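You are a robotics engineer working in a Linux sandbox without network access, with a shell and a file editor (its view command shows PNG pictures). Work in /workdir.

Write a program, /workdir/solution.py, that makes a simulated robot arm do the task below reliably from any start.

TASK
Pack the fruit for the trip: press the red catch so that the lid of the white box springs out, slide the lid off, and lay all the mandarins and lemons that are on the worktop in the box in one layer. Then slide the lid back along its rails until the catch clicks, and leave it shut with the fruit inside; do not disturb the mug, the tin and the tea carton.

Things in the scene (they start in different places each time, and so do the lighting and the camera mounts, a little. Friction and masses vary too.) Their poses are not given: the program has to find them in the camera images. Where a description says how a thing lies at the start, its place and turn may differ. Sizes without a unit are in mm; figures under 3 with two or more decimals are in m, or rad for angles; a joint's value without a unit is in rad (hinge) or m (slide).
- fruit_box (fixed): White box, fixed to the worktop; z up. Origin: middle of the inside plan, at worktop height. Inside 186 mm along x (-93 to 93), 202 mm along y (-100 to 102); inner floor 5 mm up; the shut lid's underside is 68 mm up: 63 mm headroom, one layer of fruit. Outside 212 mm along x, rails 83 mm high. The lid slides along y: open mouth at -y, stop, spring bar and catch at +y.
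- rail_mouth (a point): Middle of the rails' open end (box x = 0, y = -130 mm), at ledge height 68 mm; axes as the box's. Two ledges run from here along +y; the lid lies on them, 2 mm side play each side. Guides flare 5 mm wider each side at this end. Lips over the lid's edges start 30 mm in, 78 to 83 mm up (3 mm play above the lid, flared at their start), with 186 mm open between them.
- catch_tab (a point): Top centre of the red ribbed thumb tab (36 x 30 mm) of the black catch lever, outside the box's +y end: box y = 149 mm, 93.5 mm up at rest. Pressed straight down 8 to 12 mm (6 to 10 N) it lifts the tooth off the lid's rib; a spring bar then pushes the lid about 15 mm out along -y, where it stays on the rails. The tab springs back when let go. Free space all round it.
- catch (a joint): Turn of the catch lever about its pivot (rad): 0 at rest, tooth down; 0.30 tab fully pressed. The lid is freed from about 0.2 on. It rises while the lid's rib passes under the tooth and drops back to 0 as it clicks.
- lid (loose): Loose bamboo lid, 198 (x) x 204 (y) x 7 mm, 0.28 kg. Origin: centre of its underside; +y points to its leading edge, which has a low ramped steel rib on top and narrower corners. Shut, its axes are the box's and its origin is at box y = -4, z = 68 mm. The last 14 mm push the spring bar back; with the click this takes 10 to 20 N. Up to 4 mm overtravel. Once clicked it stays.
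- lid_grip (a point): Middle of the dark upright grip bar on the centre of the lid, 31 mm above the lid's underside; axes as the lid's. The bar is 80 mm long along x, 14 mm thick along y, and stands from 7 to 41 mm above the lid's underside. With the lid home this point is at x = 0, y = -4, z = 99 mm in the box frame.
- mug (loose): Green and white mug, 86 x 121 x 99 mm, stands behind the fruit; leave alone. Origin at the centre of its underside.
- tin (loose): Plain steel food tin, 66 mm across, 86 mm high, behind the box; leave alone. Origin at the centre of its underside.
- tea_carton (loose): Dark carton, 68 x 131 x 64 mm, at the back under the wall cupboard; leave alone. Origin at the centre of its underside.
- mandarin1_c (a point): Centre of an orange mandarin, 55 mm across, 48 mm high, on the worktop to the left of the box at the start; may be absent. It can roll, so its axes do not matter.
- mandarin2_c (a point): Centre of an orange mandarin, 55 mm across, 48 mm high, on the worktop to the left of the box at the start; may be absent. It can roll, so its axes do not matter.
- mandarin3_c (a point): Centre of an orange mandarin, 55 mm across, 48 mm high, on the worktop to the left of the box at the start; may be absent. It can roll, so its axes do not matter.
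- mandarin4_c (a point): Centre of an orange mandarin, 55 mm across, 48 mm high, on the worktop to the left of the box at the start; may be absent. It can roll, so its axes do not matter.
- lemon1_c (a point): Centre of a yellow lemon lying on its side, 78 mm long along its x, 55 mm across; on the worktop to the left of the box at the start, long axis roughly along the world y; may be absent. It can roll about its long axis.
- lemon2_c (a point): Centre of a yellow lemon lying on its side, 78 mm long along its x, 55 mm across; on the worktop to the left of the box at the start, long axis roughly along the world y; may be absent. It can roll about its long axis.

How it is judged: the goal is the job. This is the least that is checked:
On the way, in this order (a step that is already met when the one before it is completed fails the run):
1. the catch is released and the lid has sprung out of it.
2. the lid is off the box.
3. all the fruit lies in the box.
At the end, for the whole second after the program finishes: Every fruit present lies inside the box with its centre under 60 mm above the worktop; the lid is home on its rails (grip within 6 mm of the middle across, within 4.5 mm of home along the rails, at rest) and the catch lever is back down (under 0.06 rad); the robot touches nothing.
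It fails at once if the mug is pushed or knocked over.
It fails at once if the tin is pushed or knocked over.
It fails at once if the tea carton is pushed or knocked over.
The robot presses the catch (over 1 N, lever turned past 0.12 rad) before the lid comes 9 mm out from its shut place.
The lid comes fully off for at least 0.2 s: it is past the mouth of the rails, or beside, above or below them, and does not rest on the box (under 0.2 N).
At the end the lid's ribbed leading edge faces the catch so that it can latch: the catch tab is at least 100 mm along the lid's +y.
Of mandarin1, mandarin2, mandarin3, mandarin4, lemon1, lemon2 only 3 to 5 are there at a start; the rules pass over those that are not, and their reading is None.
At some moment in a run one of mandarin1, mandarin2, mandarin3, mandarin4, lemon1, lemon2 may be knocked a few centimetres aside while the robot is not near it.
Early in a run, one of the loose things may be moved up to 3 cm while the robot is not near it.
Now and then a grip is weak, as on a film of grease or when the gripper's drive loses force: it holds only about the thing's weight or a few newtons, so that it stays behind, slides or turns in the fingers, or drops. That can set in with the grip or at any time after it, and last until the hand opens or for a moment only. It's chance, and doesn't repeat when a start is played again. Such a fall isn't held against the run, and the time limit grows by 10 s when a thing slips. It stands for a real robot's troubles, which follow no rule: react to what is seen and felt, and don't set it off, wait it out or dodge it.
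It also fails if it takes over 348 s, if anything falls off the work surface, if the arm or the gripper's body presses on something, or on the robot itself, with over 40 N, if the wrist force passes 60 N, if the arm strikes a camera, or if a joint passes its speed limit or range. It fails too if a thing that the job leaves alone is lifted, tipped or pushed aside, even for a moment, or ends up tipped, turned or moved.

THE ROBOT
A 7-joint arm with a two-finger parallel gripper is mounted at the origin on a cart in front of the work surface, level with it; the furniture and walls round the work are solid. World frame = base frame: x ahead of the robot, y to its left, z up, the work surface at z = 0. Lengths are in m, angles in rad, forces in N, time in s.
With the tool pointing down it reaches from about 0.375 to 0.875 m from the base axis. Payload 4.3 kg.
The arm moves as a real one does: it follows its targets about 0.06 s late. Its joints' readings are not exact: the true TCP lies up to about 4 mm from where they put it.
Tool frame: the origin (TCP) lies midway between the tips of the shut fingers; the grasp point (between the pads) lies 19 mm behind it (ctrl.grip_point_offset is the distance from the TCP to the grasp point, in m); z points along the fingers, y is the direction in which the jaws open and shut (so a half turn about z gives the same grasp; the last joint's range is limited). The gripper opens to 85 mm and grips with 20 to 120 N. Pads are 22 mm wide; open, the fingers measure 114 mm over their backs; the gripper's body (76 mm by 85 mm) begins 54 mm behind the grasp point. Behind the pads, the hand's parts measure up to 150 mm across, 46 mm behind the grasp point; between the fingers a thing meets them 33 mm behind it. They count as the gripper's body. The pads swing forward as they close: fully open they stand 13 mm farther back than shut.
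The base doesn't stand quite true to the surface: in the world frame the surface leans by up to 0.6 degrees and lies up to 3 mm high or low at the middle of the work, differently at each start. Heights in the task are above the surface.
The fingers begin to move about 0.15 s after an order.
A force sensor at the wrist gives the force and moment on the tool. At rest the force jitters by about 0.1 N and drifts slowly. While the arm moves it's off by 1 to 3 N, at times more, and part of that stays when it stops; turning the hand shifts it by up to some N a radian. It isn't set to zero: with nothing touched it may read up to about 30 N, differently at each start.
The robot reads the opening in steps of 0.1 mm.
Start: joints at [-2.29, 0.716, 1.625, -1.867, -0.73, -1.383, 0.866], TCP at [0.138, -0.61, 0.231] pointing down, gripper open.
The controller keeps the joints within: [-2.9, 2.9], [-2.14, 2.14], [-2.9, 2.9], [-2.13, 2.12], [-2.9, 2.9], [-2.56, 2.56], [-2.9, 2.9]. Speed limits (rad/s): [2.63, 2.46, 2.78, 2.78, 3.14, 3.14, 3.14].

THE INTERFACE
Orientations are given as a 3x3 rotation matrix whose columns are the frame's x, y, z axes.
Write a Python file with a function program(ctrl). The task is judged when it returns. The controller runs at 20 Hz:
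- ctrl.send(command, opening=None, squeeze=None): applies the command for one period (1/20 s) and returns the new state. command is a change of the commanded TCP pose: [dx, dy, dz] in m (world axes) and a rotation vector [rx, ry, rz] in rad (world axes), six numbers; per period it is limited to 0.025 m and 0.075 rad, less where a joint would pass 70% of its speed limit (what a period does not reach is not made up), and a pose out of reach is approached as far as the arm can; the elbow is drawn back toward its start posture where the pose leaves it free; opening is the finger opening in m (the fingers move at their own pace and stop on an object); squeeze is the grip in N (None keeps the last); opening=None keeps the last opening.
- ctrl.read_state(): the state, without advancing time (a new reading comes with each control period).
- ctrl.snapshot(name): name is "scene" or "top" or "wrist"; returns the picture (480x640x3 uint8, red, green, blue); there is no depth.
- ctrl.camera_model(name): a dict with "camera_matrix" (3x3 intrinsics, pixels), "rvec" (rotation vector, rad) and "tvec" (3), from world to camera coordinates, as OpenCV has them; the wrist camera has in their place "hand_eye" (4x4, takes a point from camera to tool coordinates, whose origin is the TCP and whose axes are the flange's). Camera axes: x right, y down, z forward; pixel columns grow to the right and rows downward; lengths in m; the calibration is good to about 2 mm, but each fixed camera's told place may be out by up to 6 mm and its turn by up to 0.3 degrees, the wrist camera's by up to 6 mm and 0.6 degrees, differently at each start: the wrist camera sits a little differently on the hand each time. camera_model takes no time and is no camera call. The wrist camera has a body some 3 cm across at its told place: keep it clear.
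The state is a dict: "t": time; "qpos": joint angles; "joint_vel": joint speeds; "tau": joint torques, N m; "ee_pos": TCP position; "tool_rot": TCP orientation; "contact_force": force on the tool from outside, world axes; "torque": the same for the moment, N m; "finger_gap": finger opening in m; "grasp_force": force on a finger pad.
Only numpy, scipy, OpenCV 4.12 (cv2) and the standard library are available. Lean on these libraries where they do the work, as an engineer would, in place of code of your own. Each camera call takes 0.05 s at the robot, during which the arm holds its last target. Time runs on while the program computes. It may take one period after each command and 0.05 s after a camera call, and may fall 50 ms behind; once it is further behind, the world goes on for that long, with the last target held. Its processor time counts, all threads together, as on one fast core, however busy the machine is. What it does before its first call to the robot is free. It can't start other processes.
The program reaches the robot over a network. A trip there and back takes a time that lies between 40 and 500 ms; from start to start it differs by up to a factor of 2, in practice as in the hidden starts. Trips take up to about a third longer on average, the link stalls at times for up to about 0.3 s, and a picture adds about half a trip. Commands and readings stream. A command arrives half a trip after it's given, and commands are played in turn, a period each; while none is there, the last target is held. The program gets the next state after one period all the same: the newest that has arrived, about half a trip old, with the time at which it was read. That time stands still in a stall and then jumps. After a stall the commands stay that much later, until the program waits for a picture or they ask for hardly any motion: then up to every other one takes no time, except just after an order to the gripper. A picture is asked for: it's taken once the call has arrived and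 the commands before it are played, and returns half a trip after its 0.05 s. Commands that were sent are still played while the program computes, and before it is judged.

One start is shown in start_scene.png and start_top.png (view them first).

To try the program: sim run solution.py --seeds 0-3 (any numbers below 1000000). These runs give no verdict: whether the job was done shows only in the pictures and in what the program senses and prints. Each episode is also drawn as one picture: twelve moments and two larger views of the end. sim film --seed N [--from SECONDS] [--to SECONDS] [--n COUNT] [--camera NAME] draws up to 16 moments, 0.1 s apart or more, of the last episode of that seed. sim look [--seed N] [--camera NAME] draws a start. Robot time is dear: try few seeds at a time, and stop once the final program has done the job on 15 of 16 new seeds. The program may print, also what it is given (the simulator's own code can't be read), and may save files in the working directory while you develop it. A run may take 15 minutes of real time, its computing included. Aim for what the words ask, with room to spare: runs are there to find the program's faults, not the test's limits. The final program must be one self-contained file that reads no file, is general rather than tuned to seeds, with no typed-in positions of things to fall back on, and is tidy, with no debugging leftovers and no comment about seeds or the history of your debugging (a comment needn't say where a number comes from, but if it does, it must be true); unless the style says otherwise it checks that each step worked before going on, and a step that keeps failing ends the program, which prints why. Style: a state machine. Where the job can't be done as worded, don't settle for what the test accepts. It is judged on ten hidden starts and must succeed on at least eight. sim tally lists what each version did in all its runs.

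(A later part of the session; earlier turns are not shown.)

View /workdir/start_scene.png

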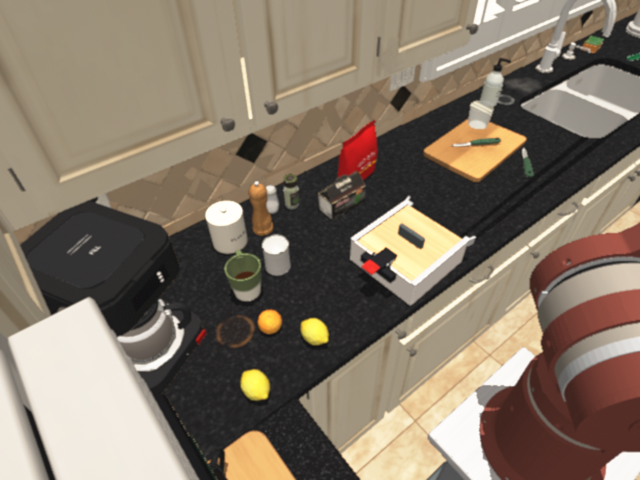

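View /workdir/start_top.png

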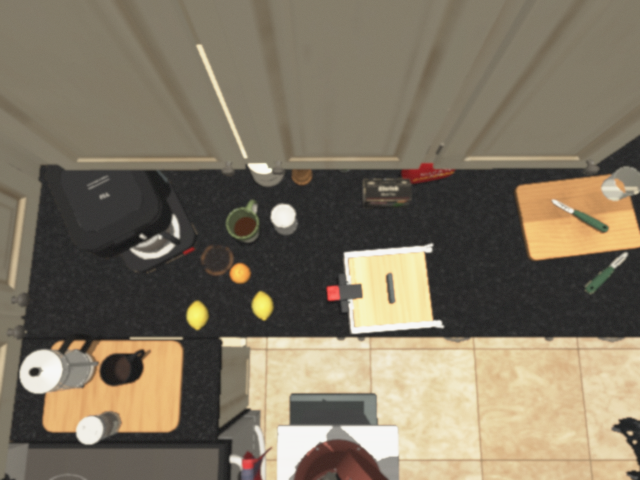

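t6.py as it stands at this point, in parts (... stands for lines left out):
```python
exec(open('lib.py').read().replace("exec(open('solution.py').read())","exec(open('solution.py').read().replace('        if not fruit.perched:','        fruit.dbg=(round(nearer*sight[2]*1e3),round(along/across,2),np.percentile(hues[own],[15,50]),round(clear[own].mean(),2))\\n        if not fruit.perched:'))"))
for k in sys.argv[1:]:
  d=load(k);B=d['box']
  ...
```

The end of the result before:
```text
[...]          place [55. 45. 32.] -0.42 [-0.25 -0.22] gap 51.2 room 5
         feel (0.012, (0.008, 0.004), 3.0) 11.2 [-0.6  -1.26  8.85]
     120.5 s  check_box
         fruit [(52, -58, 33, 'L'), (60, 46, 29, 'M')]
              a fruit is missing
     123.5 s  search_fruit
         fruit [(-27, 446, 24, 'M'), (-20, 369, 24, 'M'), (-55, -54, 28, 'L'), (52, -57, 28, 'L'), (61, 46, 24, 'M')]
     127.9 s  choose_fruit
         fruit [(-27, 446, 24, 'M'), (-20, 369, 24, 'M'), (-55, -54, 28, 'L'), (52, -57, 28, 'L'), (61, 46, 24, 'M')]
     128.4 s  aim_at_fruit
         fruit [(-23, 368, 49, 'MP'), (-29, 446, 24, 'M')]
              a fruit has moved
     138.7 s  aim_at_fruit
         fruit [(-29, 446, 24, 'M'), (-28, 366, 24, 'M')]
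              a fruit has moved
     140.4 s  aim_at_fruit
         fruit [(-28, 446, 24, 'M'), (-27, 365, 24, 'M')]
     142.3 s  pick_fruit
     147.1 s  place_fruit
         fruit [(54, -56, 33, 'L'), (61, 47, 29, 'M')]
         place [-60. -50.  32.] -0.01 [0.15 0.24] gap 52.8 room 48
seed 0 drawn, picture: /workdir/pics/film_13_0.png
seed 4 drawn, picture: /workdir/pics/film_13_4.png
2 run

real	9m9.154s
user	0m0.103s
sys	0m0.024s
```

```bash
cd /workdir; python3 -c "
exec(open('lib.py').read())
d=load(608792);peaks(d);trace(d,167,185,8)
d=load(824265);peaks(d);sheet(d,48,155,5,.6,('wrist','top'))"; python3 t6.py 824265 608792
```

View /workdir/a.png

View /workdir/pics/film_13_0.png

```text
  force t=11.1 [-8.5 -9.9 -0.4]
  force t=26.0 [-1.5  3.7 12.4]
  force t=43.9 [-5.   3.2 19.7]
  force t=54.3 [-4.7 -2.  26.8]
  force t=64.3 [-1.5  2.8 18.6]
  force t=75.2 [ 0.  -4.4 26.5]
  force t=86.8 [ 1.  21.1  6.8]
  force t=95.8 [-2.7 -2.8 24.7]
  force t=106.2 [ 0.7 -0.5 16.8]
  force t=117.2 [-3.4 -1.3 20.8]
  force t=128.4 [-3.6 -0.2 14. ]
  force t=171.6 [ -6.1  -3.4 -13.6]
  force t=182.9 [ -2.2 -31.5   1.5]
  vmax [1.12 1.12 1.4  0.32 1.02 0.89 1.12] at 2.1 q [-2.29  0.21  0.36 -2.12 -1.14 -1.38 -0.07] [ 0.07  1.02  1.78 -1.82 -0.13 -0.4   1.55]
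167.03 [   0.7 -221.4   88.4] [   0.6 -223.4   88.8] [ 0.4 -0.1 -2.6] [0.05 0.3  0.05] 13.4 30
167.42 [   0.7 -219.    84.9] [   1.6 -220.7   88.7] [-0.  -0.6 -2.3] [0.02 0.33 0.06] 13.4 30
167.82 [   0.7 -216.3   84.9] [   1.6 -218.3   85.8] [-0.3  0.2 -2.7] [0.06 0.32 0.07] 13.4 30
168.22 [   0.7 -208.8   84.9] [   0.5 -212.4   83.9] [ 0.2 -0.7 -2.6] [0.04 0.3  0.04] 13.4 30
168.62 [   0.7 -197.2   84.9] [   0.3 -203.4   84.8] [-0.4 -0.5 -2.5] [0.04 0.3  0.05] 13.4 30
169.02 [   0.7 -185.2   84.9] [   0.6 -191.2   85.1] [-2.  -0.6 -2.1] [0.01 0.68 0.15] 13.4 30
169.43 [   0.7 -173.2   84.9] [   0.8 -178.5   85.2] [-2.5 -1.1 -2.2] [-0.01  0.85  0.18] 13.4 30
169.82 [   0.7 -161.2   84.9] [   0.9 -171.    85.3] [-2.1 -0.6 -2.6] [0.   0.79 0.15] 13.4 30
170.22 [   0.7 -151.3   84.9] [   0.8 -160.2   85.2] [-1.7 -0.9 -2.2] [0.02 0.7  0.13] 13.4 30
170.61 [   0.7 -139.4   84.9] [   0.8 -151.1   85.2] [-1.6 -1.4 -3. ] [-0.01  0.79  0.17] 13.4 30
171.00 [   0.7 -127.4   84.9] [   1.  -138.8   85.5] [-3.3 -1.2 -2.4] [-0.03  1.08  0.12] 13.4 30
171.42 [   0.6 -119.2   84.9] [   1.1 -125.6   85.7] [-6.  -3.2 -7.3] [-0.44  1.66  0.05] 13.4 29
171.82 [   0.5 -115.9   84.6] [   1.1 -117.3   85.8] [ -4.5  -3.8 -12.4] [-0.73  1.51 -0.03] 13.4 30
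172.21 [   0.4 -112.3   84.4] [   1.1 -114.3   85.7] [-6.5 -3.3 -6.6] [-0.38  1.7  -0.  ] 13.4 30
172.62 [   0.2 -106.9   84.4] [   1.2 -110.3   85.6] [-6.8 -2.3 -3.4] [-0.2   1.75 -0.  ] 13.4 31
173.02 [   0.  -100.5   84.4] [   1.2 -104.8   85.7] [-4.4 -2.  -5.3] [-0.3   1.4  -0.01] 13.4 30
173.42 [  0.  -91.8  84.4] [  0.9 -99.5  85.2] [ 0.3 -0.  -2.5] [0.06 0.3  0.05] 13.4 31
173.82 [  0.  -79.9  84.4] [  0.2 -91.1  84.8] [-0.2 -0.1 -2.3] [0.05 0.32 0.06] 13.4 31
174.22 [  0.  -67.9  84.4] [  0.2 -78.8  84.8] [-0.1 -0.5 -2.4] [0.04 0.3  0.06] 13.4 31
174.62 [  0.  -55.9  84.4] [  0.1 -67.1  84.8] [ 0.2 -0.1 -2.6] [0.05 0.29 0.06] 13.4 31
175.01 [  0.  -43.9  84.4] [  0.1 -55.4  84.8] [ 0.1 -0.3 -2.2] [0.05 0.3  0.06] 13.4 31
175.42 [  0.  -32.5  84.4] [  0.2 -43.1  84.8] [ 0.2  0.1 -2.3] [0.05 0.3  0.06] 13.4 31
175.82 [  0.  -24.7  84.4] [  0.1 -31.8  84.8] [ 0.6 -0.2 -2.5] [0.05 0.3  0.05] 13.4 31
176.22 [  0.  -21.1  84.4] [ -0.1 -24.7  84.6] [-0.  -2.7 -5.4] [-0.65  0.49  0.02] 13.4 30
176.61 [  0.  -21.   84.3] [  0.1 -21.2  84.7] [-0.  -2.6 -5.3] [-0.66  0.48  0.01] 13.4 30
177.01 [  0.  -20.2  84.3] [  0.1 -21.1  84.7] [ 0.  -2.4 -5.5] [-0.65  0.47  0.04] 13.4 30
177.42 [  0.  -18.8  84.3] [  0.2 -19.6  84.7] [-0.2 -2.5 -5.7] [-0.66  0.5   0.03] 13.4 30
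177.80 [  0.  -17.5  84.2] [  0.2 -18.3  84.6] [-0.2 -2.4 -5.5] [-0.68  0.47  0.03] 13.4 30
178.20 [  0.  -16.1  84.1] [ -0.1 -16.9  84.4] [ 0.2 -2.3 -6. ] [-0.68  0.49  0.01] 13.4 30
178.62 [  0.  -14.7  84.1] [ -0.3 -16.7  84.4] [ 1.7 -7.8 -5.2] [-1.77  0.34 -0.02] 13.4 31
179.02 [  0.  -13.3  84. ] [ -0.4 -15.3  84.3] [ 0.9 -9.9 -5.2] [-2.12  0.58  0.  ] 13.4 31
179.43 [  0.  -11.9  84. ] [ -0.3 -13.7  84.2] [ 0.2 -8.2 -5.6] [-1.71  0.64  0.07] 13.4 31
179.81 [  0.  -10.4  83.9] [ -0.3 -12.4  84.2] [ 0.2 -8.3 -5.4] [-1.75  0.69  0.08] 13.4 31
180.21 [ 0.  -8.8 83.9] [ -0.3 -11.   84.2] [-0.5 -8.6 -5.1] [-1.78  0.74  0.09] 13.4 31
180.62 [ 0.  -7.2 83.8] [-0.3 -9.5 84.1] [-0.6 -9.2 -5.1] [-1.85  0.8   0.09] 13.4 31
181.02 [ 0.  -5.6 83.8] [-0.3 -7.9 84.1] [-0.9 -9.8 -5. ] [-1.94  0.84  0.09] 13.4 31
181.40 [ 0.  -4.  83.7] [-0.2 -6.3 84.1] [-1.5 -9.2 -4.8] [-1.83  0.92  0.1 ] 13.4 31
181.82 [ 0.  -2.4 83.7] [-0.2 -4.7 84.1] [-1.5 -9.4 -5. ] [-1.88  0.96  0.11] 13.4 31
182.22 [ 0.  -0.7 83.7] [-0.  -2.5 84.1] [ -1.8 -16.   -2. ] [-2.99  1.2   0.01] 13.4 31
182.60 [ 0.   1.7 83.7] [-0.2 -2.4 84.1] [  4.2 -23.2   0.7] [-4.37  0.35 -0.08] 13.4 32
183.02 [ 0.  -2.4 83.7] [-0.4 -2.5 84.1] [  1.3 -14.   -3.2] [-2.85  0.55  0.02] 13.4 31
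183.39 [ 0.  -2.4 83.7] [-0.4 -2.4 84.1] [  1.9 -17.2  -2.8] [-3.48  0.51 -0.03] 13.4 31
183.82 [ 0.  -5.2 83.7] [-0.4 -2.5 84.1] [  2.2 -11.6  -3.7] [-2.49  0.36 -0.08] 13.4 31
184.22 [ 0.  -5.4 83.7] [-0.3 -3.2 84. ] [-2.5 13.9 -4.7] [2.58 0.26 0.39] 13.4 31
184.62 [ 0.  -5.4 83.7] [-0.3 -5.2 84.2] [-0.3  0.1 -0.1] [0.06 0.27 0.06] 45.0 0
  force t=26.1 [-2.1  0.2 12.1]
  force t=44.7 [-4.   5.4 26.8]
  force t=55.0 [-1.7  2.9 27.7]
  force t=64.4 [ 1.5  0.9 16.5]
  force t=74.0 [-2.7  4.6 21.8]
  force t=108.0 [-6.1 -0.9 22.2]
  force t=145.4 [-2.2  1.3 21. ]
  force t=153.0 [ 1.8 -2.5 30.1]
  vmax [1.63 1.55 2.28 0.32 1.44 1.29 1.3 ] at 2.2 q [-2.3   0.13 -0.74 -2.12 -1.02 -1.38 -0.37] [ 0.95  0.82  1.78 -1.74  0.4  -0.23  1.41]
8.1 
     [ 38. 190.  69.] M 38 1.06 [24. 26.] 1.0
51.7 
     [-98. 313.  27.] L 5 1.32 [24. 26.] 1.0 
     [-125.  443.   24.] M 0 1.15 [16. 22.] 1.0
67.5 
     [ 52. -57.  33.] L -16 1.37 [24. 27.] 1.0
70.7 
     [ 41. 221.  27.] L 3 1.33 [24. 25.] 1.0 
     [-23. 370.  24.] M 12 1.16 [14. 16.] 1.0
78.2 
     [ 53. -57.  33.] L -18 1.37 [24. 27.] 0.99
87.8 
     [ 52. -57.  33.] L -18 1.38 [24. 27.] 1.0
104.9 
     [-124.  442.   24.] M 3 1.04 [14. 19.] 1.0
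113.4 
     [ 53. -57.  33.] L -17 1.37 [24. 27.] 0.99 
     [-54. -56.  33.] L -18 1.39 [23. 24.] 1.0
123.5 
     [ 53. -57.  33.] L -18 1.38 [24. 27.] 1.0 
     [60. 46. 29.] M -13 1.02 [14. 15.] 1.0
138.7 
     [-23. 368.  49.] M 22 1.1 [10. 24.] 1.0 
     [-29. 446.  24.] M -4 1.13 [17. 28.] 1.0
140.4 
     [-29. 446.  24.] M -3 1.12 [16. 28.] 1.0 
     [-27. 366.  24.] M 14 1.21 [10. 24.] 1.0
142.3 
     [-29. 446.  24.] M -2 1.11 [16. 28.] 1.0 
     [-27. 365.  24.] M -1 1.32 [10. 26.] 1.0
150.3 
     [ 54. -57.  33.] L -19 1.37 [24. 27.] 0.99 
     [61. 47. 29.] M -12 1.01 [14. 15.] 1.0
51.3 
     [-190.  433.   27.] L 6 1.32 [25. 28.] 1.0 
     [-88. 302.  24.] M 3 1.17 [15. 21.] 1.0 
     [-96. 404.  24.] M 1 1.05 [16. 21.] 0.94 
     [-115.  506.   24.] M -1 1.07 [15. 21.] 0.92
67.5 
     [-51. -60.  32.] L -4 1.33 [24. 25.] 0.98
80.5 
     [-51. -60.  32.] L -6 1.33 [24. 25.] 1.0
89.5 
     [-51. -60.  32.] L -3 1.33 [24. 25.] 0.97 
     [ 65. -53.  29.] M -3 1.03 [14. 15.] 1.0
92.8 
     [-97. 405.  24.] M 3 1.09 [18. 27.] 1.0 
     [-89. 302.  24.] M 2 1.02 [15. 27.] 1.0
99.9 
     [-51. -60.  32.] L -6 1.33 [24. 25.] 1.0 
     [ 65. -53.  29.] M -5 1.04 [14. 15.] 1.0
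109.7 
     [-51. -60.  32.] L -4 1.33 [24. 25.] 0.98 
     [ 64. -52.  29.] M -3 1.02 [14. 15.] 1.0 
     [-61.  43.  29.] M -10 1.08 [14. 15.] 0.97
113.8 
     [-115.  504.   24.] M 3 1.1 [20. 29.] 1.0 
     [-97. 403.  24.] M 3 1.02 [17. 29.] 1.0
121.9 
     [-50. -59.  32.] L -6 1.32 [24. 25.] 1.0 
     [ 65. -52.  29.] M -5 1.04 [14. 15.] 0.99 
     [-61.  43.  29.] M -11 1.05 [14. 15.] 1.0
131.5 
     [-51. -59.  32.] L -4 1.33 [24. 25.] 0.97 
     [ 65. -52.  29.] M -2 1.02 [14. 15.] 1.0 
     [-61.  43.  29.] M -9 1.08 [14. 15.] 0.97 
     [60. 45. 29.] M -9 1.03 [14. 15.] 1.0
136.2 
     [-115.  504.   24.] M 3 1.02 [16. 29.] 1.0
145.0 
     [-50. -59.  32.] L -7 1.34 [24. 25.] 1.0 
     [ 66. -52.  29.] M -2 1.03 [14. 15.] 0.99 
     [-60.  43.  29.] M -11 1.05 [14. 15.] 1.0 
     [61. 45. 29.] M -10 1.03 [14. 15.] 1.0
154.4 
     [-50. -59.  32.] L -4 1.33 [24. 25.] 0.98 
     [ 65. -52.  29.] M -1 1.02 [14. 15.] 1.0 
     [-61.  43.  29.] M -9 1.08 [14. 15.] 0.98 
     [60. 45. 29.] M -9 1.03 [14. 15.] 1.0 
     [ 16. -21.  29.] M -11 1.01 [14. 15.] 1.0
157.3 
     [-50. -66.  48.] L 21 1.27 [25. 26.] 0.99
```

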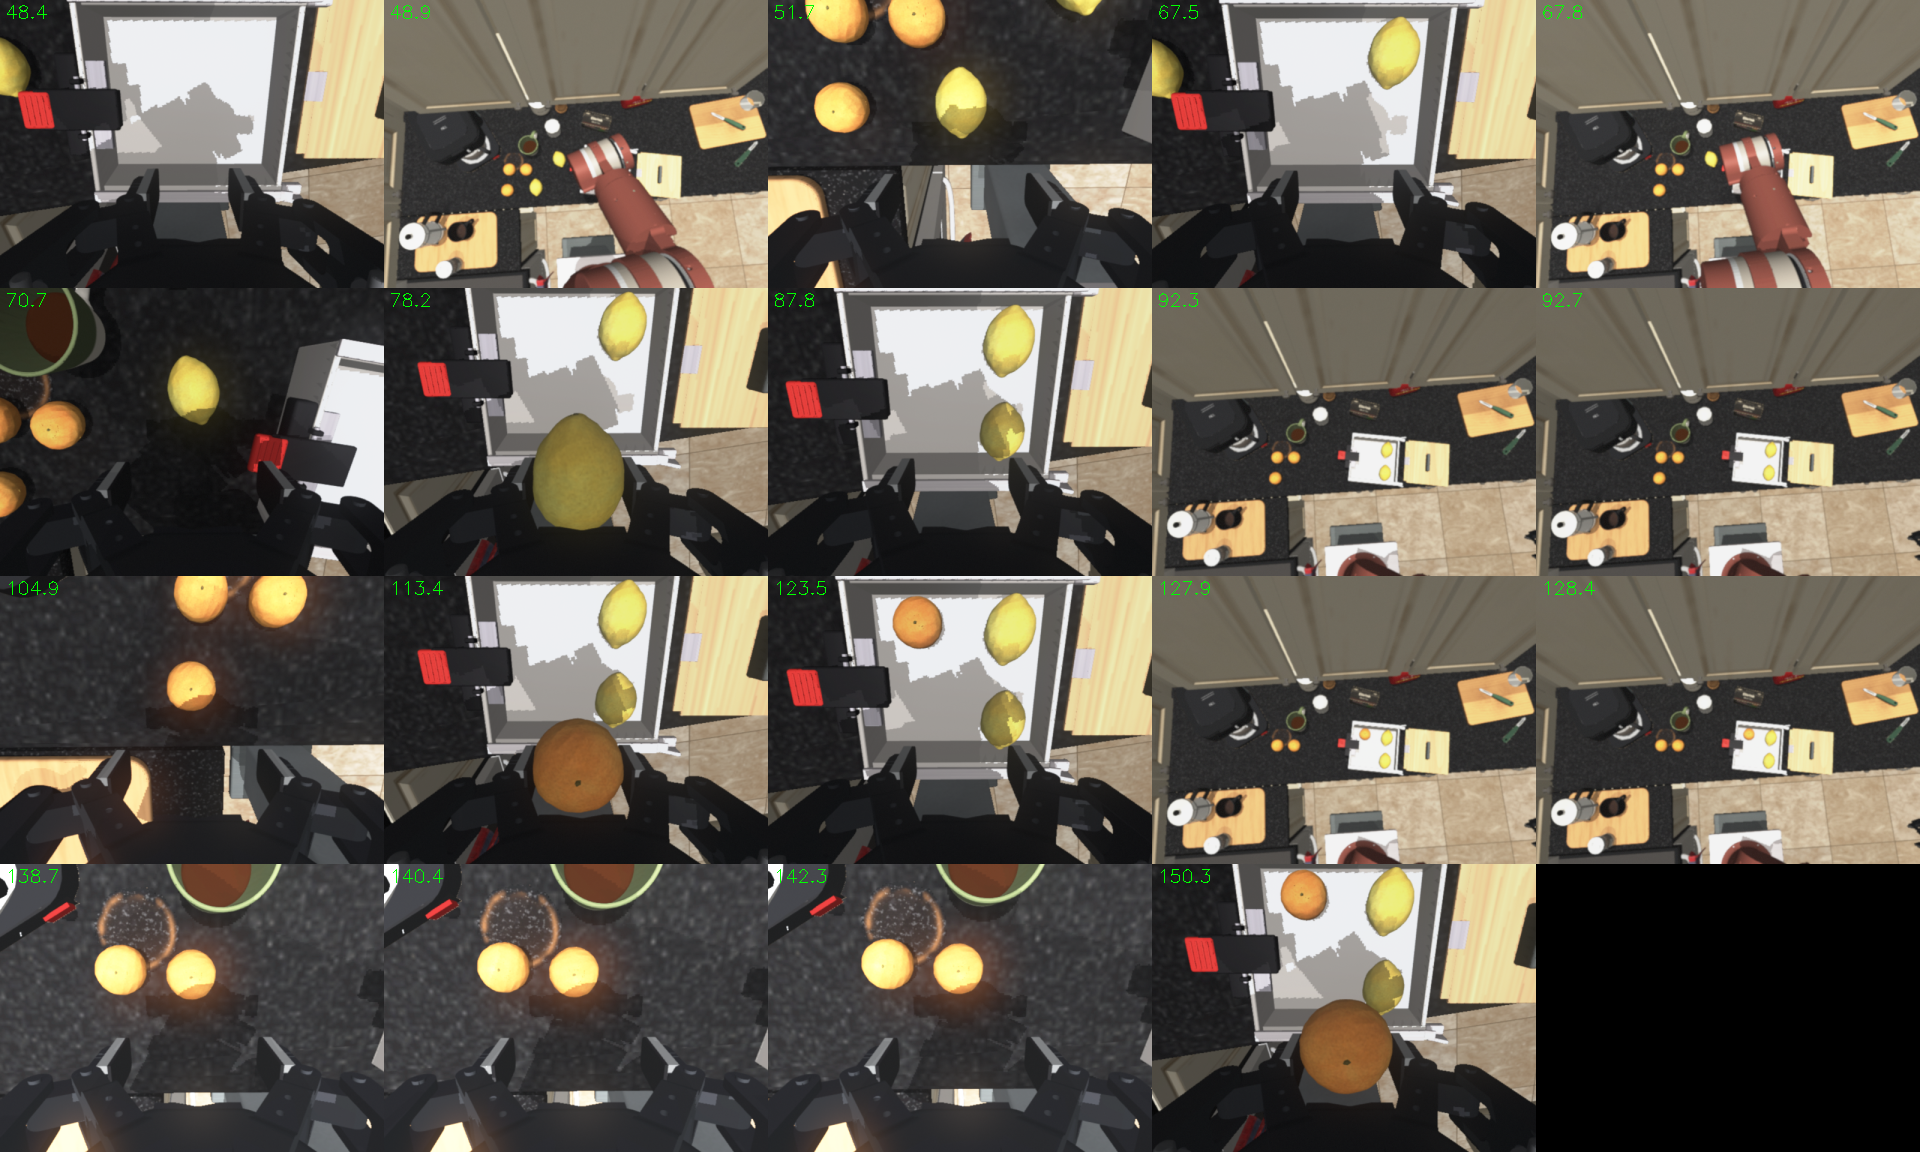

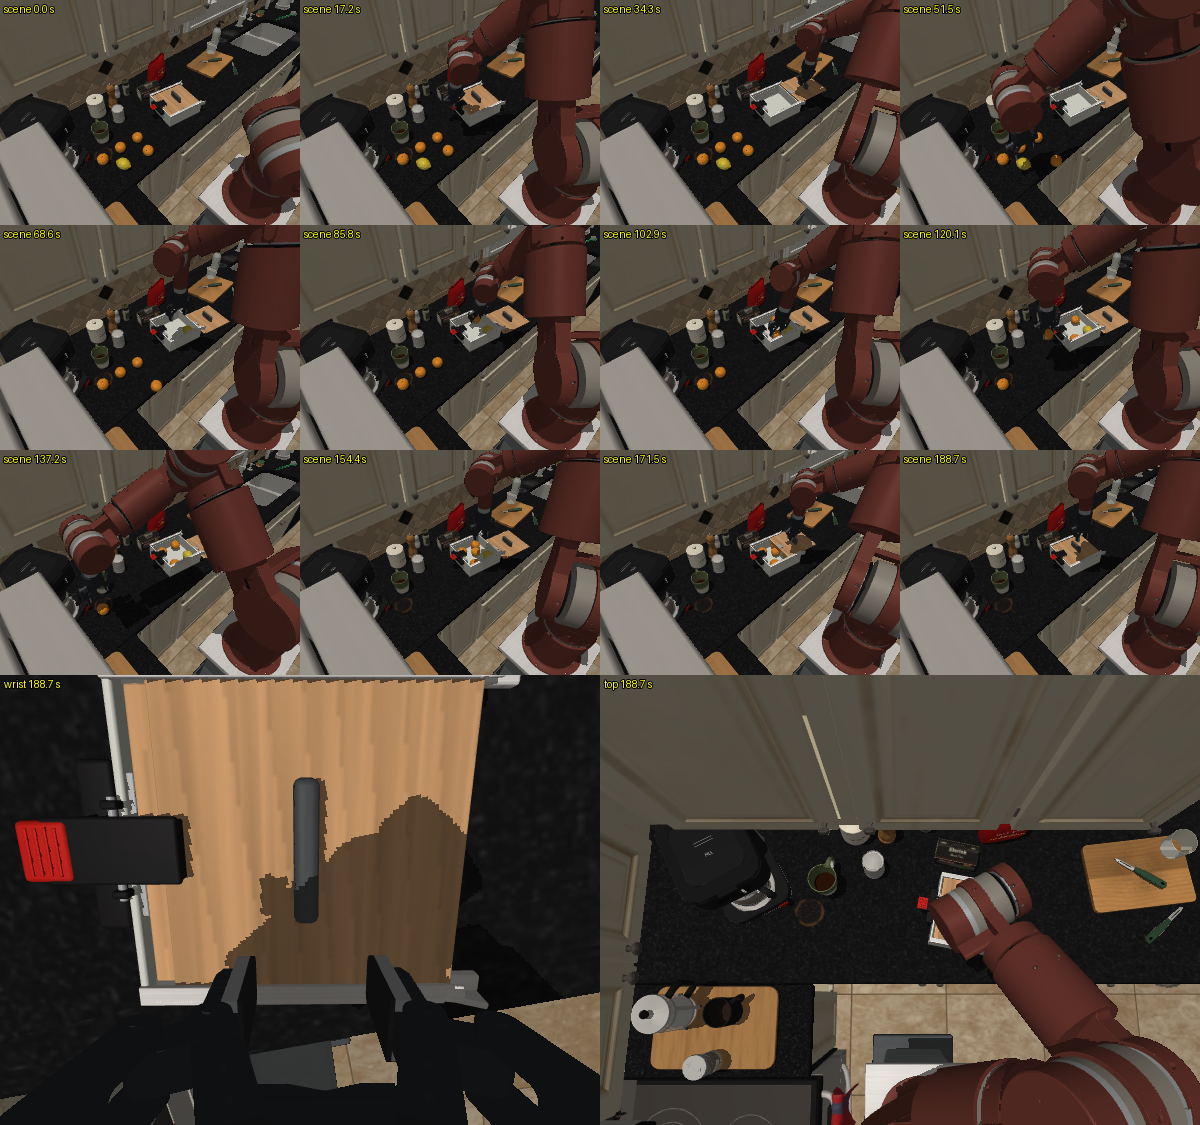

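```bash
cd /workdir; python3 - <<'E'
from ed import *
edit('src/1.py',("WORKTOP = (0.385, 0.78, -0.70, 0.56) ","WORKTOP = (0.345, 0.78, -0.70, 0.56) "),("Plan(view, height, 2 * MM, (0.33, *WORKTOP[1:]))","Plan(view, height, 2 * MM)"),
("""(tip - 0.044, tip - 0.022)),
""","""(tip - 0.037, tip - 0.022)),
              ((-0.013, 0.013), (pad, pad + 0.024), (tip - 0.044, tip - 0.037)),
"""),
("    gap: float = 0.0\n","    gap: float = 0.0\n    load: np.ndarray = None  # points round a held fruit, in the tool frame\n"),
("""            for block in finger_blocks(self.gap):
                outline = self.project(apply(self.tool, grid(*block)))
""","""            parts = [grid(*block) for block in finger_blocks(self.gap)]
            for part in parts if self.load is None else parts + [self.load]:
                outline = self.project(apply(self.tool, part))
"""),("that the gripper does not cover","that the gripper and its load do not cover"))
edit('src/2.py',("(ahead > WORKTOP[0] + 0.085)","(ahead > 0.47)"),("    perched: bool = False  # lies on top of something","    whole: bool = True     # no part of it was hidden\n    perched: bool = False  # lies on top of other fruit"),
("        return 0.011 if self.is_lemon else 0.0\n",'''        return 0.011 if self.is_lemon else 0.0

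    def skin(self):
        """Points on its surface, from its centre, with its long axis along x."""
        around = grid(*[(-1, -0.3, 0.3, 1)] * 3)
        return around / norm(around)[:, None] * (FRUIT_RADIUS + 0.002 + self.half_core * X)
'''))
swap('src/2.py','def fruit_mask(','    depth = cv2.dist','''def fruit_mask(plan):
    """Orange and yellow patches, with the small washed-out highlights on them."""
    warm = (plan.hue > 11) & (plan.hue < 36) & plan.seen
    mask = warm & (plan.sat > 115) & (plan.val > 45)
    patches = ndimage.label(warm & ~mask & (plan.sat > 30) & (plan.val > 190))[0]
    small = np.bincount(patches.ravel()) * plan.step ** 2 < 0.004
    highlights = small[patches] & (plan.sat > 50) & (plan.val > 225)
    mask = ndimage.binary_propagation(opened(mask, 1), mask=mask | highlights)
    return opened(cv2.morphologyEx(mask.astype(np.uint8), cv2.MORPH_CLOSE, disc(2)), 6)


def find_fruit(view, ground, bounds=WORKTOP, may_perch=False):
    """The fruit that a view shows lying on the xy plane of the pose `ground`."""
    plan = Plan(view, ground[2, 3] + 0.026, 1.5 * MM, bounds)
    mask = fruit_mask(plan)
''')
swap('src/2.py','        if clear[own].mean()','        if not fruit.perched','''        if np.median(sats[own]) < 90:
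            continue
        yaw, (along, across) = principal_axes(points[own])
        is_lemon = np.percentile(hues[own], 10) > 20 and along > 1.15 * across
        fruit = Fruit(points[own].mean(axis=0), is_lemon, yaw, clear[own].mean() > 0.93)
        # From close above, a fruit that looks too wide is nearer than the ground allows.
        sight = view.camera[:3, 3] - fruit.centre
        nearer = 1 - FRUIT_RADIUS / (2 * across)
        fruit.perched = may_perch and fruit.whole and nearer * sight[2] > 0.014
''')
edit('src/2.py',("""    points, ridge, hues = plan.points[mask], ndimage.gaussian_filter(depth, 1.5)[mask], plan.hue[mask]
""","""    points, hues, sats = plan.points[mask], plan.hue[mask], plan.sat[mask]
    ridge = ndimage.gaussian_filter(depth, 1.5)[mask]
"""))
swap('src/2.py','def updated(','def find_round_top','''def updated(known, seen):
    """Merge a view's fruit into the known ones; those hidden from it stay as they were."""
    def distance(fruit, others):
        return min((norm(fruit.centre - other.centre) for other in others), default=1.0)

    seen = [new for new in seen if new.whole or distance(new, known) > 0.025]
    return seen + sorted(known, key=lambda old: distance(old, seen))[len(seen):]


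''')
swap('src/2.py','def box_columns(','    return [Column(apply','''def box_columns(box, padding=0):
    """The box as obstacles, its walls thickened outwards by twice the padding (mm)."""
    parts = [(99.5 + padding, -10, 6.5 + padding, 120, 83),   # x, y, half sizes and top in mm: rails,
             (-99.5 - padding, -10, 6.5 + padding, 120, 83),
             (0, -103 - padding, 100, 3 + padding, 68),       # end walls,
             (0, 105 + padding, 100, 3 + padding, 80),
             (0, 107, 42, 24, 76),                            # spring bar,
             (0, 115, 19, 50, 96)]                            # catch lever
''')
edit('src/2.py',("box_columns(box), fruit_columns","box_columns(box, 20), fruit_columns"))
edit('src/3.py',("def look(self, name, tolerance=0.001):","def look(self, name, tolerance=0.001, load=None):"),("self.tool, self.gap)","self.tool, self.gap, load)"),
(", bounds, glare=True)",", bounds)"),("bounds=WORKTOP, glare=False","bounds=WORKTOP"),("self.box, bounds, glare)","self.box, bounds)"),("max(x - 0.14, 0.36)","max(x - 0.14, WORKTOP[0])"),
("box_columns(self.box) +","box_columns(self.box, 20 * self.is_inside(fruit)) +"),
("self.look_into_box(0.21, 0.06)","self.look_into_box(FRUIT_IN_HAND + self.fruit.skin())"),("self.look_into_box(0.18, 0.04)","self.look_into_box()"),
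("        self.arm.move(shifted(self.arm.target, -0.003 * self.box[:3, 1]), speed=0.01)\n",""),
("(0.0025, 0.0025), 1.8","(0.0018, 0.0018), 1.8"),("pose(0.004 * Z)), speed=0.04","pose(0.003 * Z)), speed=0.03"),
("            arm.move(viewpoint(apply(self.box, LEDGE_Z * Z), yaw_of(self.box) + swing, height))","            arm.travel(viewpoint(apply(self.box, LEDGE_Z * Z), yaw_of(self.box) + swing, height), CARRY_Z)"),
("""        self.move(at_least(self.target, height), at_least(goal, height), goal)
""","""        route = [at_least(self.target, height), at_least(goal, height), goal]
        if abs(goal[1, 3] - self.target[1, 3]) > 0.4:  # a straight way would pass too near the base
            middle = (route[0] + route[1]) / 2
            route.insert(1, upright([WRIST_MAX_X - 0.02, *middle[1:3, 3]], yaw_of(middle)))
        self.move(*route)
"""),
("""        _, grasp, opening = plan
""","""        grasp, opening = shifted(plan[1], -2 * MM * Z), plan[2]  # the closing pads draw the fruit down
"""),
("""        self.loose = updated(self.loose, seen)
        if norm(self.fruit.centre - expected) > 0.022:""","""        self.loose = updated(self.loose, seen)
        if norm(self.fruit.centre - expected) > 0.022 or self.fruit not in self.loose:"""),
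("""        position = self.home[:3, 3]
        self.arm.move(at_least(self.arm.target, CARRY_Z + 0.03), upright([0.5, position[1] / 2, position[2]], -0.5), self.home)
""","""        self.arm.travel(self.home, CARRY_Z + 0.03)
"""))
s=open('src/3.py').read().replace("abs(goal[1, 3] - self.target[1, 3]) > 0.4:","min(goal[0, 3], self.target[0, 3]) < 0.3 < max(goal[0, 3], self.target[0, 3]):").replace(":  # a straight way would pass too near the base\n",":\n            # To or from beside the cart, a straight way would pass too near the base.\n");open('src/3.py','w').write(s)
swap('src/3.py','    def look_into_box(','    def note_bystanders','''    def look_into_box(self, load=None):
        floor = self.box @ pose(FLOOR_Z * Z)
        x, y, _ = floor[:3, 3]
        self.arm.travel(viewpoint(floor[:3, 3], yaw_of(floor), 0.22, 0.055), CARRY_Z - 0.02)
        view = self.arm.look("wrist", 0.002, load)
        fruits = find_fruit(view, floor, (x - 0.13, x + 0.13, y - 0.13, y + 0.13), may_perch=load is None)
        return [fruit for fruit in fruits if self.is_inside(fruit)]

''')
E
sh mk.sh; cat > t6.py <<'E'
exec(open('lib.py').read().replace("exec(open('solution.py').read())","exec(open('solution.py').read().replace('        if not fruit.perched:','        fruit.dbg=(round(nearer*sight[2]*1e3),round(along/across,2),int(np.percentile(hues[own],10)),int(np.median(sats[own])),round(clear[own].mean(),2))\\n        if not fruit.perched:'))"))
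I=[]
for k in sys.argv[1:]:
  d=load(k);B=d['box']
  for t,n,v in d['V']:
        over=n=='wrist' and abs(apply(inverse(B),v.tool[:3,3])[1])<.1
        if n=='wrist' and (t<46 or v.gap<.047):continue
        if over and v.gap<.055: v.load=FRUIT_IN_HAND+Fruit(0,cv2.cvtColor(v.image,cv2.COLOR_RGB2HSV)[330,320,0]>20).skin()
        F=find_fruit(v,B@pose(FLOOR_Z*Z*over),WORKTOP,over)
        print(round(t,1),n,*[' | %s %s %s'%((apply(inverse(B),f.centre)*1e3).round()[:2],'ML'[int(f.is_lemon)],' '.join(map(str,f.dbg))) for f in F])
        if n=='wrist' and not over or n=='top':
            p=Plan(v,.026,.0015,(.345,.66,.05,.44));m=fruit_mask(p);i=p.rgb.copy();cv2.drawContours(i,cv2.findContours(m,cv2.RETR_LIST,1)[0],-1,(0,0,255));I.append(i)
while len(I)%7:I.append(I[0]*0)
cv2.imwrite('a.png',np.vstack([np.hstack(I[i:i+7]) for i in range(0,len(I),7)])[...,::-1])
E
python3 t6.py 824265 608792 535414; python3 -c "
exec(open('lib.py').read())
trace(load(608792),10.8,11.4,1)
for g in sorted(glob.glob('d/p_*')):
    d=pickle.load(open(g,'rb'));m=d['top_m'];v=View(d['top'],m['camera_matrix'],inverse(pose(m['tvec'],turn(m['rvec']))));print([int(f.is_lemon) for f in find_fruit(v,pose())],six(find_parking(v,find_box(v))))
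"; cp a.png b.png; python3 t5.py
```

View /workdir/b.png

```text
0.2 top  | [-106.  315.] L 102 1.33 24 141 1.0  | [ 32. 222.] L 93 1.34 24 139 1.0  | [-35. 447.] M 101 1.07 14 161 1.0  | [-130.  443.] M 104 1.04 14 161 1.0  | [-18. 355.] M 107 1.04 14 161 1.0  | [-259.  591.] M -1001 1.98 15 122 0.69  | [-251.  542.] M -1033 1.61 16 113 0.78  | [-246.  501.] M -1275 1.71 15 109 0.73
48.9 top  | [-249.  548.] M -567 1.69 15 111 0.81  | [-98. 313.] L 109 1.32 24 138 1.0  | [ 41. 221.] L 99 1.34 24 137 1.0  | [-20. 369.] M 110 1.07 14 158 1.0  | [-27. 446.] M 118 1.06 14 158 1.0  | [-122.  442.] M 113 1.04 14 159 1.0  | [-242.  499.] M -746 1.44 15 104 0.79  | [-255.  599.] M -696 1.3 15 121 0.76
51.7 wrist  | [-98. 314.] L 5 1.32 24 137 1.0  | [-125.  443.] M -1 1.15 15 143 1.0  | [-26. 369.] M -66 1.32 14 148 0.86  | [-36. 446.] M -109 1.61 15 145 0.84
67.5 wrist  | [ 52. -57.] L -19 1.39 24 130 1.0
67.8 top  | [-249.  549.] M -567 1.67 15 110 0.82  | [ 41. 220.] L 94 1.34 24 136 1.0  | [-20. 369.] M 116 1.06 14 157 1.0  | [-27. 446.] M 120 1.06 14 158 1.0  | [-122.  442.] M 111 1.04 14 158 1.0  | [-242.  500.] M -732 1.47 15 103 0.79  | [-255.  599.] M -720 1.3 15 121 0.76
70.7 wrist  | [ 41. 221.] L 2 1.33 24 147 1.0  | [-23. 370.] M 11 1.16 14 165 1.0
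78.2 wrist  | [ 53. -57.] L -19 1.38 24 130 1.0
87.8 wrist  | [ 52. -57.] L -20 1.39 24 130 1.0  | [-52. -56.] L -20 1.3 23 136 0.94
92.3 top  | [-249.  549.] M -561 1.67 15 122 0.82  | [-242.  500.] M -726 1.47 15 117 0.8  | [-27. 446.] M 117 1.06 14 165 1.0  | [-20. 369.] M 107 1.07 14 165 1.0  | [-122.  442.] M 113 1.04 14 165 1.0  | [-54. -55.] L -165 1.38 25 138 1.0  | [ 52. -58.] L -161 1.43 25 139 1.0  | [-255.  599.] M -708 1.3 15 127 0.76
92.7 top  | [-249.  548.] M -558 1.68 15 122 0.81  | [-20. 369.] M 118 1.06 14 164 1.0  | [-27. 446.] M 117 1.06 14 165 1.0  | [-122.  442.] M 110 1.04 14 165 1.0  | [-242.  499.] M -733 1.44 15 117 0.8  | [ 52. -58.] L -154 1.4 25 139 1.0  | [-54. -55.] L -157 1.37 25 137 1.0  | [-255.  599.] M -691 1.29 15 127 0.76
104.9 wrist  | [-123.  442.] M 2 1.01 14 150 1.0  | [-23. 370.] M -30 1.23 15 137 0.89  | [-32. 446.] M -64 1.29 14 150 0.87
113.4 wrist  | [ 53. -57.] L -20 1.38 24 130 1.0  | [-53. -57.] L -30 1.38 23 137 0.95
123.5 wrist  | [ 53. -58.] L -19 1.38 24 130 1.0  | [60. 46.] M -11 1.01 13 164 1.0  | [-52. -56.] L -15 1.27 23 136 0.93
127.9 top  | [-248.  546.] M -563 1.7 15 122 0.81  | [-20. 369.] M 112 1.07 14 164 1.0  | [-27. 446.] M 117 1.06 14 165 1.0  | [-242.  498.] M -762 1.42 15 117 0.79  | [-54. -55.] L -139 1.35 25 137 1.0  | [ 52. -58.] L -156 1.4 25 138 1.0  | [62. 46.] M -86 1.02 15 159 1.0  | [-255.  599.] M -682 1.3 15 127 0.76
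128.4 top  | [-249.  548.] M -567 1.69 15 122 0.81  | [-27. 446.] M 115 1.06 14 165 1.0  | [-21. 369.] M 108 1.07 14 164 1.0  | [-242.  499.] M -746 1.44 15 117 0.79  | [-54. -55.] L -138 1.35 25 137 1.0  | [ 52. -58.] L -158 1.42 25 138 1.0  | [62. 46.] M -84 1.02 15 158 1.0  | [-255.  599.] M -690 1.29 15 127 0.76
138.7 wrist  | [-29. 447.] M -2 1.08 15 106 1.0  | [-22. 369.] M -1 1.03 15 113 1.0
140.4 wrist  | [-29. 447.] M -3 1.09 16 109 1.0  | [-22. 369.] M -1 1.02 15 112 1.0
142.3 wrist  | [-29. 446.] M -2 1.08 15 110 1.0  | [-21. 369.] M 1 1.01 15 113 1.0
150.3 wrist  | [ 54. -57.] L -20 1.37 24 130 0.99  | [61. 47.] M -11 1.01 13 165 1.0  | [-52. -55.] L -21 1.35 23 136 0.95
0.1 top  | [-343.  589.] M -568 1.75 15 118 0.81  | [-189.  435.] L 119 1.32 24 143 1.0  | [-95. 406.] M 120 1.05 14 161 1.0  | [-113.  506.] M 117 1.09 14 162 1.0  | [-87. 304.] M 127 1.02 14 161 1.0  | [-185.  299.] M 118 1.03 14 161 1.0  | [-335.  542.] M -825 1.36 15 116 0.79
47.8 top  | [-343.  587.] M -626 1.8 15 116 0.81  | [-189.  434.] L 122 1.32 24 141 1.0  | [-113.  506.] M 128 1.08 14 160 1.0  | [-95. 405.] M 125 1.05 14 159 1.0  | [-88. 303.] M 126 1.03 14 159 1.0  | [-186.  298.] M 122 1.03 14 159 1.0  | [-336.  541.] M -886 1.36 15 114 0.78
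51.3 wrist  | [-190.  433.] L 6 1.31 25 125 1.0  | [-88. 302.] M 2 1.18 15 146 1.0  | [-96. 404.] M 0 1.05 16 144 0.93  | [-115.  506.] M -2 1.07 15 145 0.92
67.5 wrist  | [-51. -60.] L -5 1.34 24 146 0.98
67.7 top  | [-337.  551.] M -684 1.75 15 113 0.79  | [-113.  506.] M 121 1.09 14 159 1.0  | [-95. 405.] M 128 1.05 14 159 1.0  | [-87. 303.] M 129 1.02 14 158 1.0  | [-253.  296.] M -17 1.1 14 155 1.0  | [-346.  607.] M -686 1.92 15 116 0.87
70.6 wrist  | [-258.  293.] M -4 1.21 14 161 1.0  | [-95. 301.] M -85 1.37 16 131 0.85
72.1 wrist  | [-259.  293.] M 1 1.12 14 163 1.0
80.5 wrist  | [-51. -60.] L -7 1.33 24 146 1.0
89.5 wrist  | [-50. -60.] L -4 1.33 24 146 0.98  | [ 65. -53.] M -2 1.02 14 169 1.0
89.7 top  | [-344.  589.] M -643 1.82 15 116 0.81  | [-95. 405.] M 127 1.05 14 159 1.0  | [-113.  506.] M 123 1.09 14 159 1.0  | [-87. 303.] M 126 1.03 14 159 1.0  | [-336.  542.] M -854 1.36 15 113 0.79
92.8 wrist  | [-97. 404.] M 3 1.09 17 116 1.0  | [-89. 302.] M 1 1.02 15 117 1.0
99.9 wrist  | [-51. -60.] L -7 1.33 24 146 1.0  | [ 65. -52.] M -6 1.04 14 169 1.0
109.7 wrist  | [-51. -60.] L -4 1.33 24 146 0.98  | [ 65. -53.] M -2 1.02 14 169 1.0  | [-61.  42.] M -11 1.08 14 169 0.97
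109.9 top  | [-344.  589.] M -635 1.81 15 115 0.81  | [-113.  506.] M 123 1.09 14 159 1.0  | [-95. 405.] M 127 1.05 14 159 1.0  | [-336.  542.] M -867 1.37 15 112 0.79
113.8 wrist  | [-115.  504.] M 4 1.1 17 90 1.0
121.9 wrist  | [-50. -59.] L -8 1.33 24 146 1.0  | [ 65. -52.] M -4 1.03 14 169 1.0  | [-61.  43.] M -12 1.04 14 169 0.97
131.5 wrist  | [-50. -59.] L -4 1.32 24 146 0.98  | [ 65. -52.] M -3 1.03 14 168 1.0  | [-61.  43.] M -10 1.07 14 169 0.97  | [60. 45.] M -8 1.02 14 168 1.0
131.7 top  | [-343.  587.] M -633 1.8 15 116 0.81  | [-113.  506.] M 125 1.08 14 159 1.0  | [-336.  541.] M -892 1.37 15 113 0.78  | [-351.  640.] M -747 1.39 15 119 0.77
136.2 wrist
145.0 wrist  | [-50. -59.] L -7 1.33 24 146 1.0  | [ 66. -52.] M -5 1.04 14 169 0.99  | [-60.  43.] M -10 1.03 14 168 0.98  | [61. 45.] M -11 1.04 14 168 1.0
154.4 wrist  | [-50. -59.] L -4 1.33 24 146 0.98  | [ 65. -52.] M -3 1.04 14 168 1.0  | [-61.  43.] M -10 1.08 14 169 0.98  | [60. 45.] M -8 1.02 14 168 1.0  | [ 17. -21.] M -12 1.04 14 168 1.0
0.2 top  | [  4. 336.] M 123 1.02 14 165 1.0  | [-91. 529.] M 106 1.05 14 165 1.0  | [-92. 431.] M 109 1.04 14 165 1.0  | [-177.  703.] M -944 2.2 15 122 0.73  | [-179.  651.] M -965 1.56 15 121 0.78  | [-182.  610.] M -1270 1.58 15 119 0.74
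46.5 top  | [ 186. -522.] M -719 1.42 14 131 0.65  | [-178.  658.] M -805 1.97 15 120 0.79  | [  7. 338.] M 125 1.02 14 164 1.0  | [-87. 543.] M 119 1.04 14 165 1.0  | [-109.  486.] M 106 1.06 14 164 1.0  | [-175.  716.] M -870 1.35 15 123 0.73  | [-181.  611.] M -1073 1.42 15 118 0.76
54.5 wrist  | [-109.  488.] M 1 1.05 14 164 1.0  | [-87. 544.] M 1 1.03 14 164 1.0
74.9 wrist  | [-45. -58.] M -11 1.06 14 172 1.0
75.1 top  | [ 186. -522.] M -723 1.42 15 129 0.65  | [-178.  657.] M -830 2.0 15 118 0.79  | [  7. 338.] M 122 1.02 14 162 1.0  | [-109.  486.] M 112 1.04 14 162 1.0  | [-175.  716.] M -867 1.35 15 121 0.73  | [-181.  610.] M -1106 1.4 15 114 0.76
80.6 wrist  | [-178.  640.] M -103 2.12 16 94 0.81  | [-109.  487.] M 3 1.01 14 164 1.0
93.9 wrist  | [-45. -58.] M -11 1.04 14 172 1.0
104.7 wrist  | [-45. -58.] M -10 1.05 14 172 1.0  | [ 52. -47.] M -11 1.03 14 170 1.0
105.0 top  | [ 186. -522.] M -719 1.42 15 129 0.65  | [-178.  659.] M -824 1.99 15 118 0.79  | [  7. 338.] M 124 1.02 14 162 1.0  | [-175.  716.] M -857 1.31 15 121 0.71  | [-181.  612.] M -1027 1.43 15 114 0.76
110.3 wrist
116.6 top  | [ 186. -522.] M -718 1.42 14 131 0.65  | [-178.  656.] M -827 1.99 15 122 0.79  | [  7. 338.] M 122 1.02 14 166 1.0  | [ 55. -49.] M -76 1.04 15 162 1.0  | [-42. -60.] M -106 1.04 15 162 1.0  | [-175.  716.] M -861 1.35 15 124 0.72  | [-181.  610.] M -1106 1.41 15 120 0.76
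116.8 top  | [ 186. -522.] M -716 1.42 14 131 0.65  | [-178.  658.] M -830 2.0 15 122 0.79  | [  7. 338.] M 124 1.02 14 166 1.0  | [ 55. -49.] M -76 1.04 15 162 1.0  | [-42. -60.] M -107 1.04 15 162 1.0  | [-175.  716.] M -847 1.34 15 124 0.73  | [-181.  611.] M -1074 1.42 15 120 0.76
125.0 wrist  | [  6. 339.] M 2 1.01 20 130 1.0
134.6 wrist  | [-45. -58.] M -11 1.04 14 171 1.0  | [ 50. -47.] M -29 1.12 14 170 0.9
150.8 wrist  | [-45. -58.] M -11 1.06 14 172 1.0  | [-21.   9.] M -10 1.02 14 173 1.0  | [ 52. -47.] M -10 1.03 14 170 1.0
10.81 [-24.3 -27.9 219.5] [-24.3 -29.3 220.3] [ -6.4 -10.5   0.1] [-0.18  0.11  0.05] 84.8 0
10.85 [-24.2 -26.7 219. ] [-24.3 -29.1 220.2] [ -6.5 -10.5   0. ] [-0.18  0.11  0.05] 79.8 0
10.90 [-23.9 -24.9 218.3] [-24.2 -28.8 220.1] [ -6.3 -10.4   0.1] [-0.18  0.13  0.05] 73.2 0
10.95 [-23.6 -22.4 217.3] [-24.  -28.3 220. ] [ -6.1 -10.6  -0.2] [-0.19  0.12  0.05] 66.2 0
11.00 [-23.2 -19.3 216.1] [-23.4 -27.4 219.9] [ -6.3 -10.6  -0.5] [-0.2   0.12  0.05] 59.1 0
11.06 [-22.6 -15.3 214.6] [-22.2 -25.5 219.8] [ -6.3 -10.5   0.2] [-0.2   0.15  0.05] 50.3 0
11.11 [-22.  -10.7 212.7] [-20.7 -23.1 219.6] [ -6.5 -11.3  -0.3] [-0.22  0.13  0.06] 42.6 0
11.16 [-21.3  -5.3 210.7] [-19.4 -19.9 218.9] [ -7.2 -10.   -0.5] [-0.2   0.13  0.05] 34.9 0
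11.21 [-20.5   0.8 208.3] [-18.5 -16.1 217.7] [-7.  -9.6 -0.4] [-0.21  0.14  0.06] 26.9 0
11.25 [-19.6   7.5 205.7] [-18.  -12.3 216.3] [-6.7 -9.8  0.4] [-0.2   0.14  0.06] 20.2 0
11.31 [-18.6  14.8 202.8] [-17.4  -6.2 213.8] [ -6.6 -10.8   0.2] [-0.19  0.16  0.06] 11.0 0
11.33 [-17.5  22.6 199.8] [-17.2  -3.2 212.6] [ -7.6 -10.2  -0.2] [-0.19  0.18  0.06] 7.2 0
11.40 [-16.4  30.8 196.6] [-16.6   5.7 209.1] [ -6.6 -10.2  -0.7] [-0.2   0.19  0.06] 0.1 0
[1, 0, 0, 0, 0, 1, 0, 0] [ -90. -248.    0.    0.    0.    0.]
[0, 0, 1, 1, 0, 0] [   0. -248.    0.    0.    0.    0.]
[1, 1, 0, 0, 0, 0, 0] [ -30. -248.    0.    0.    0.    0.]
[0, 0, 0, 0, 0, 0] [ -10. -248.    0.    0.    0.    0.]
[0, 1, 0, 0, 0, 0, 0] [ -10. -248.    0.    0.    0.    0.]
[0, 0, 1, 0, 0, 0, 0, 0, 0, 0] [   0. -248.    0.    0.    0.    0.]
[0, 1, 0, 0, 0, 0] [   0. -248.    0.    0.    0.    0.]
[1, 1, 0, 0, 0, 0, 0] [  10. -248.    0.    0.    0.    0.]
Traceback (most recent call last):
  File "/workdir/t5.py", line 9, in <module>
    t=time.time()-t;f.centre=apply(T,FRUIT_IN_HAND);f.yaw=yaw_of(T)
                             ~~~~~^^^^^^^^^^^^^^^^^
  File "<string>", line 70, in apply
TypeError: tuple indices must be integers or slices, not tuple
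```

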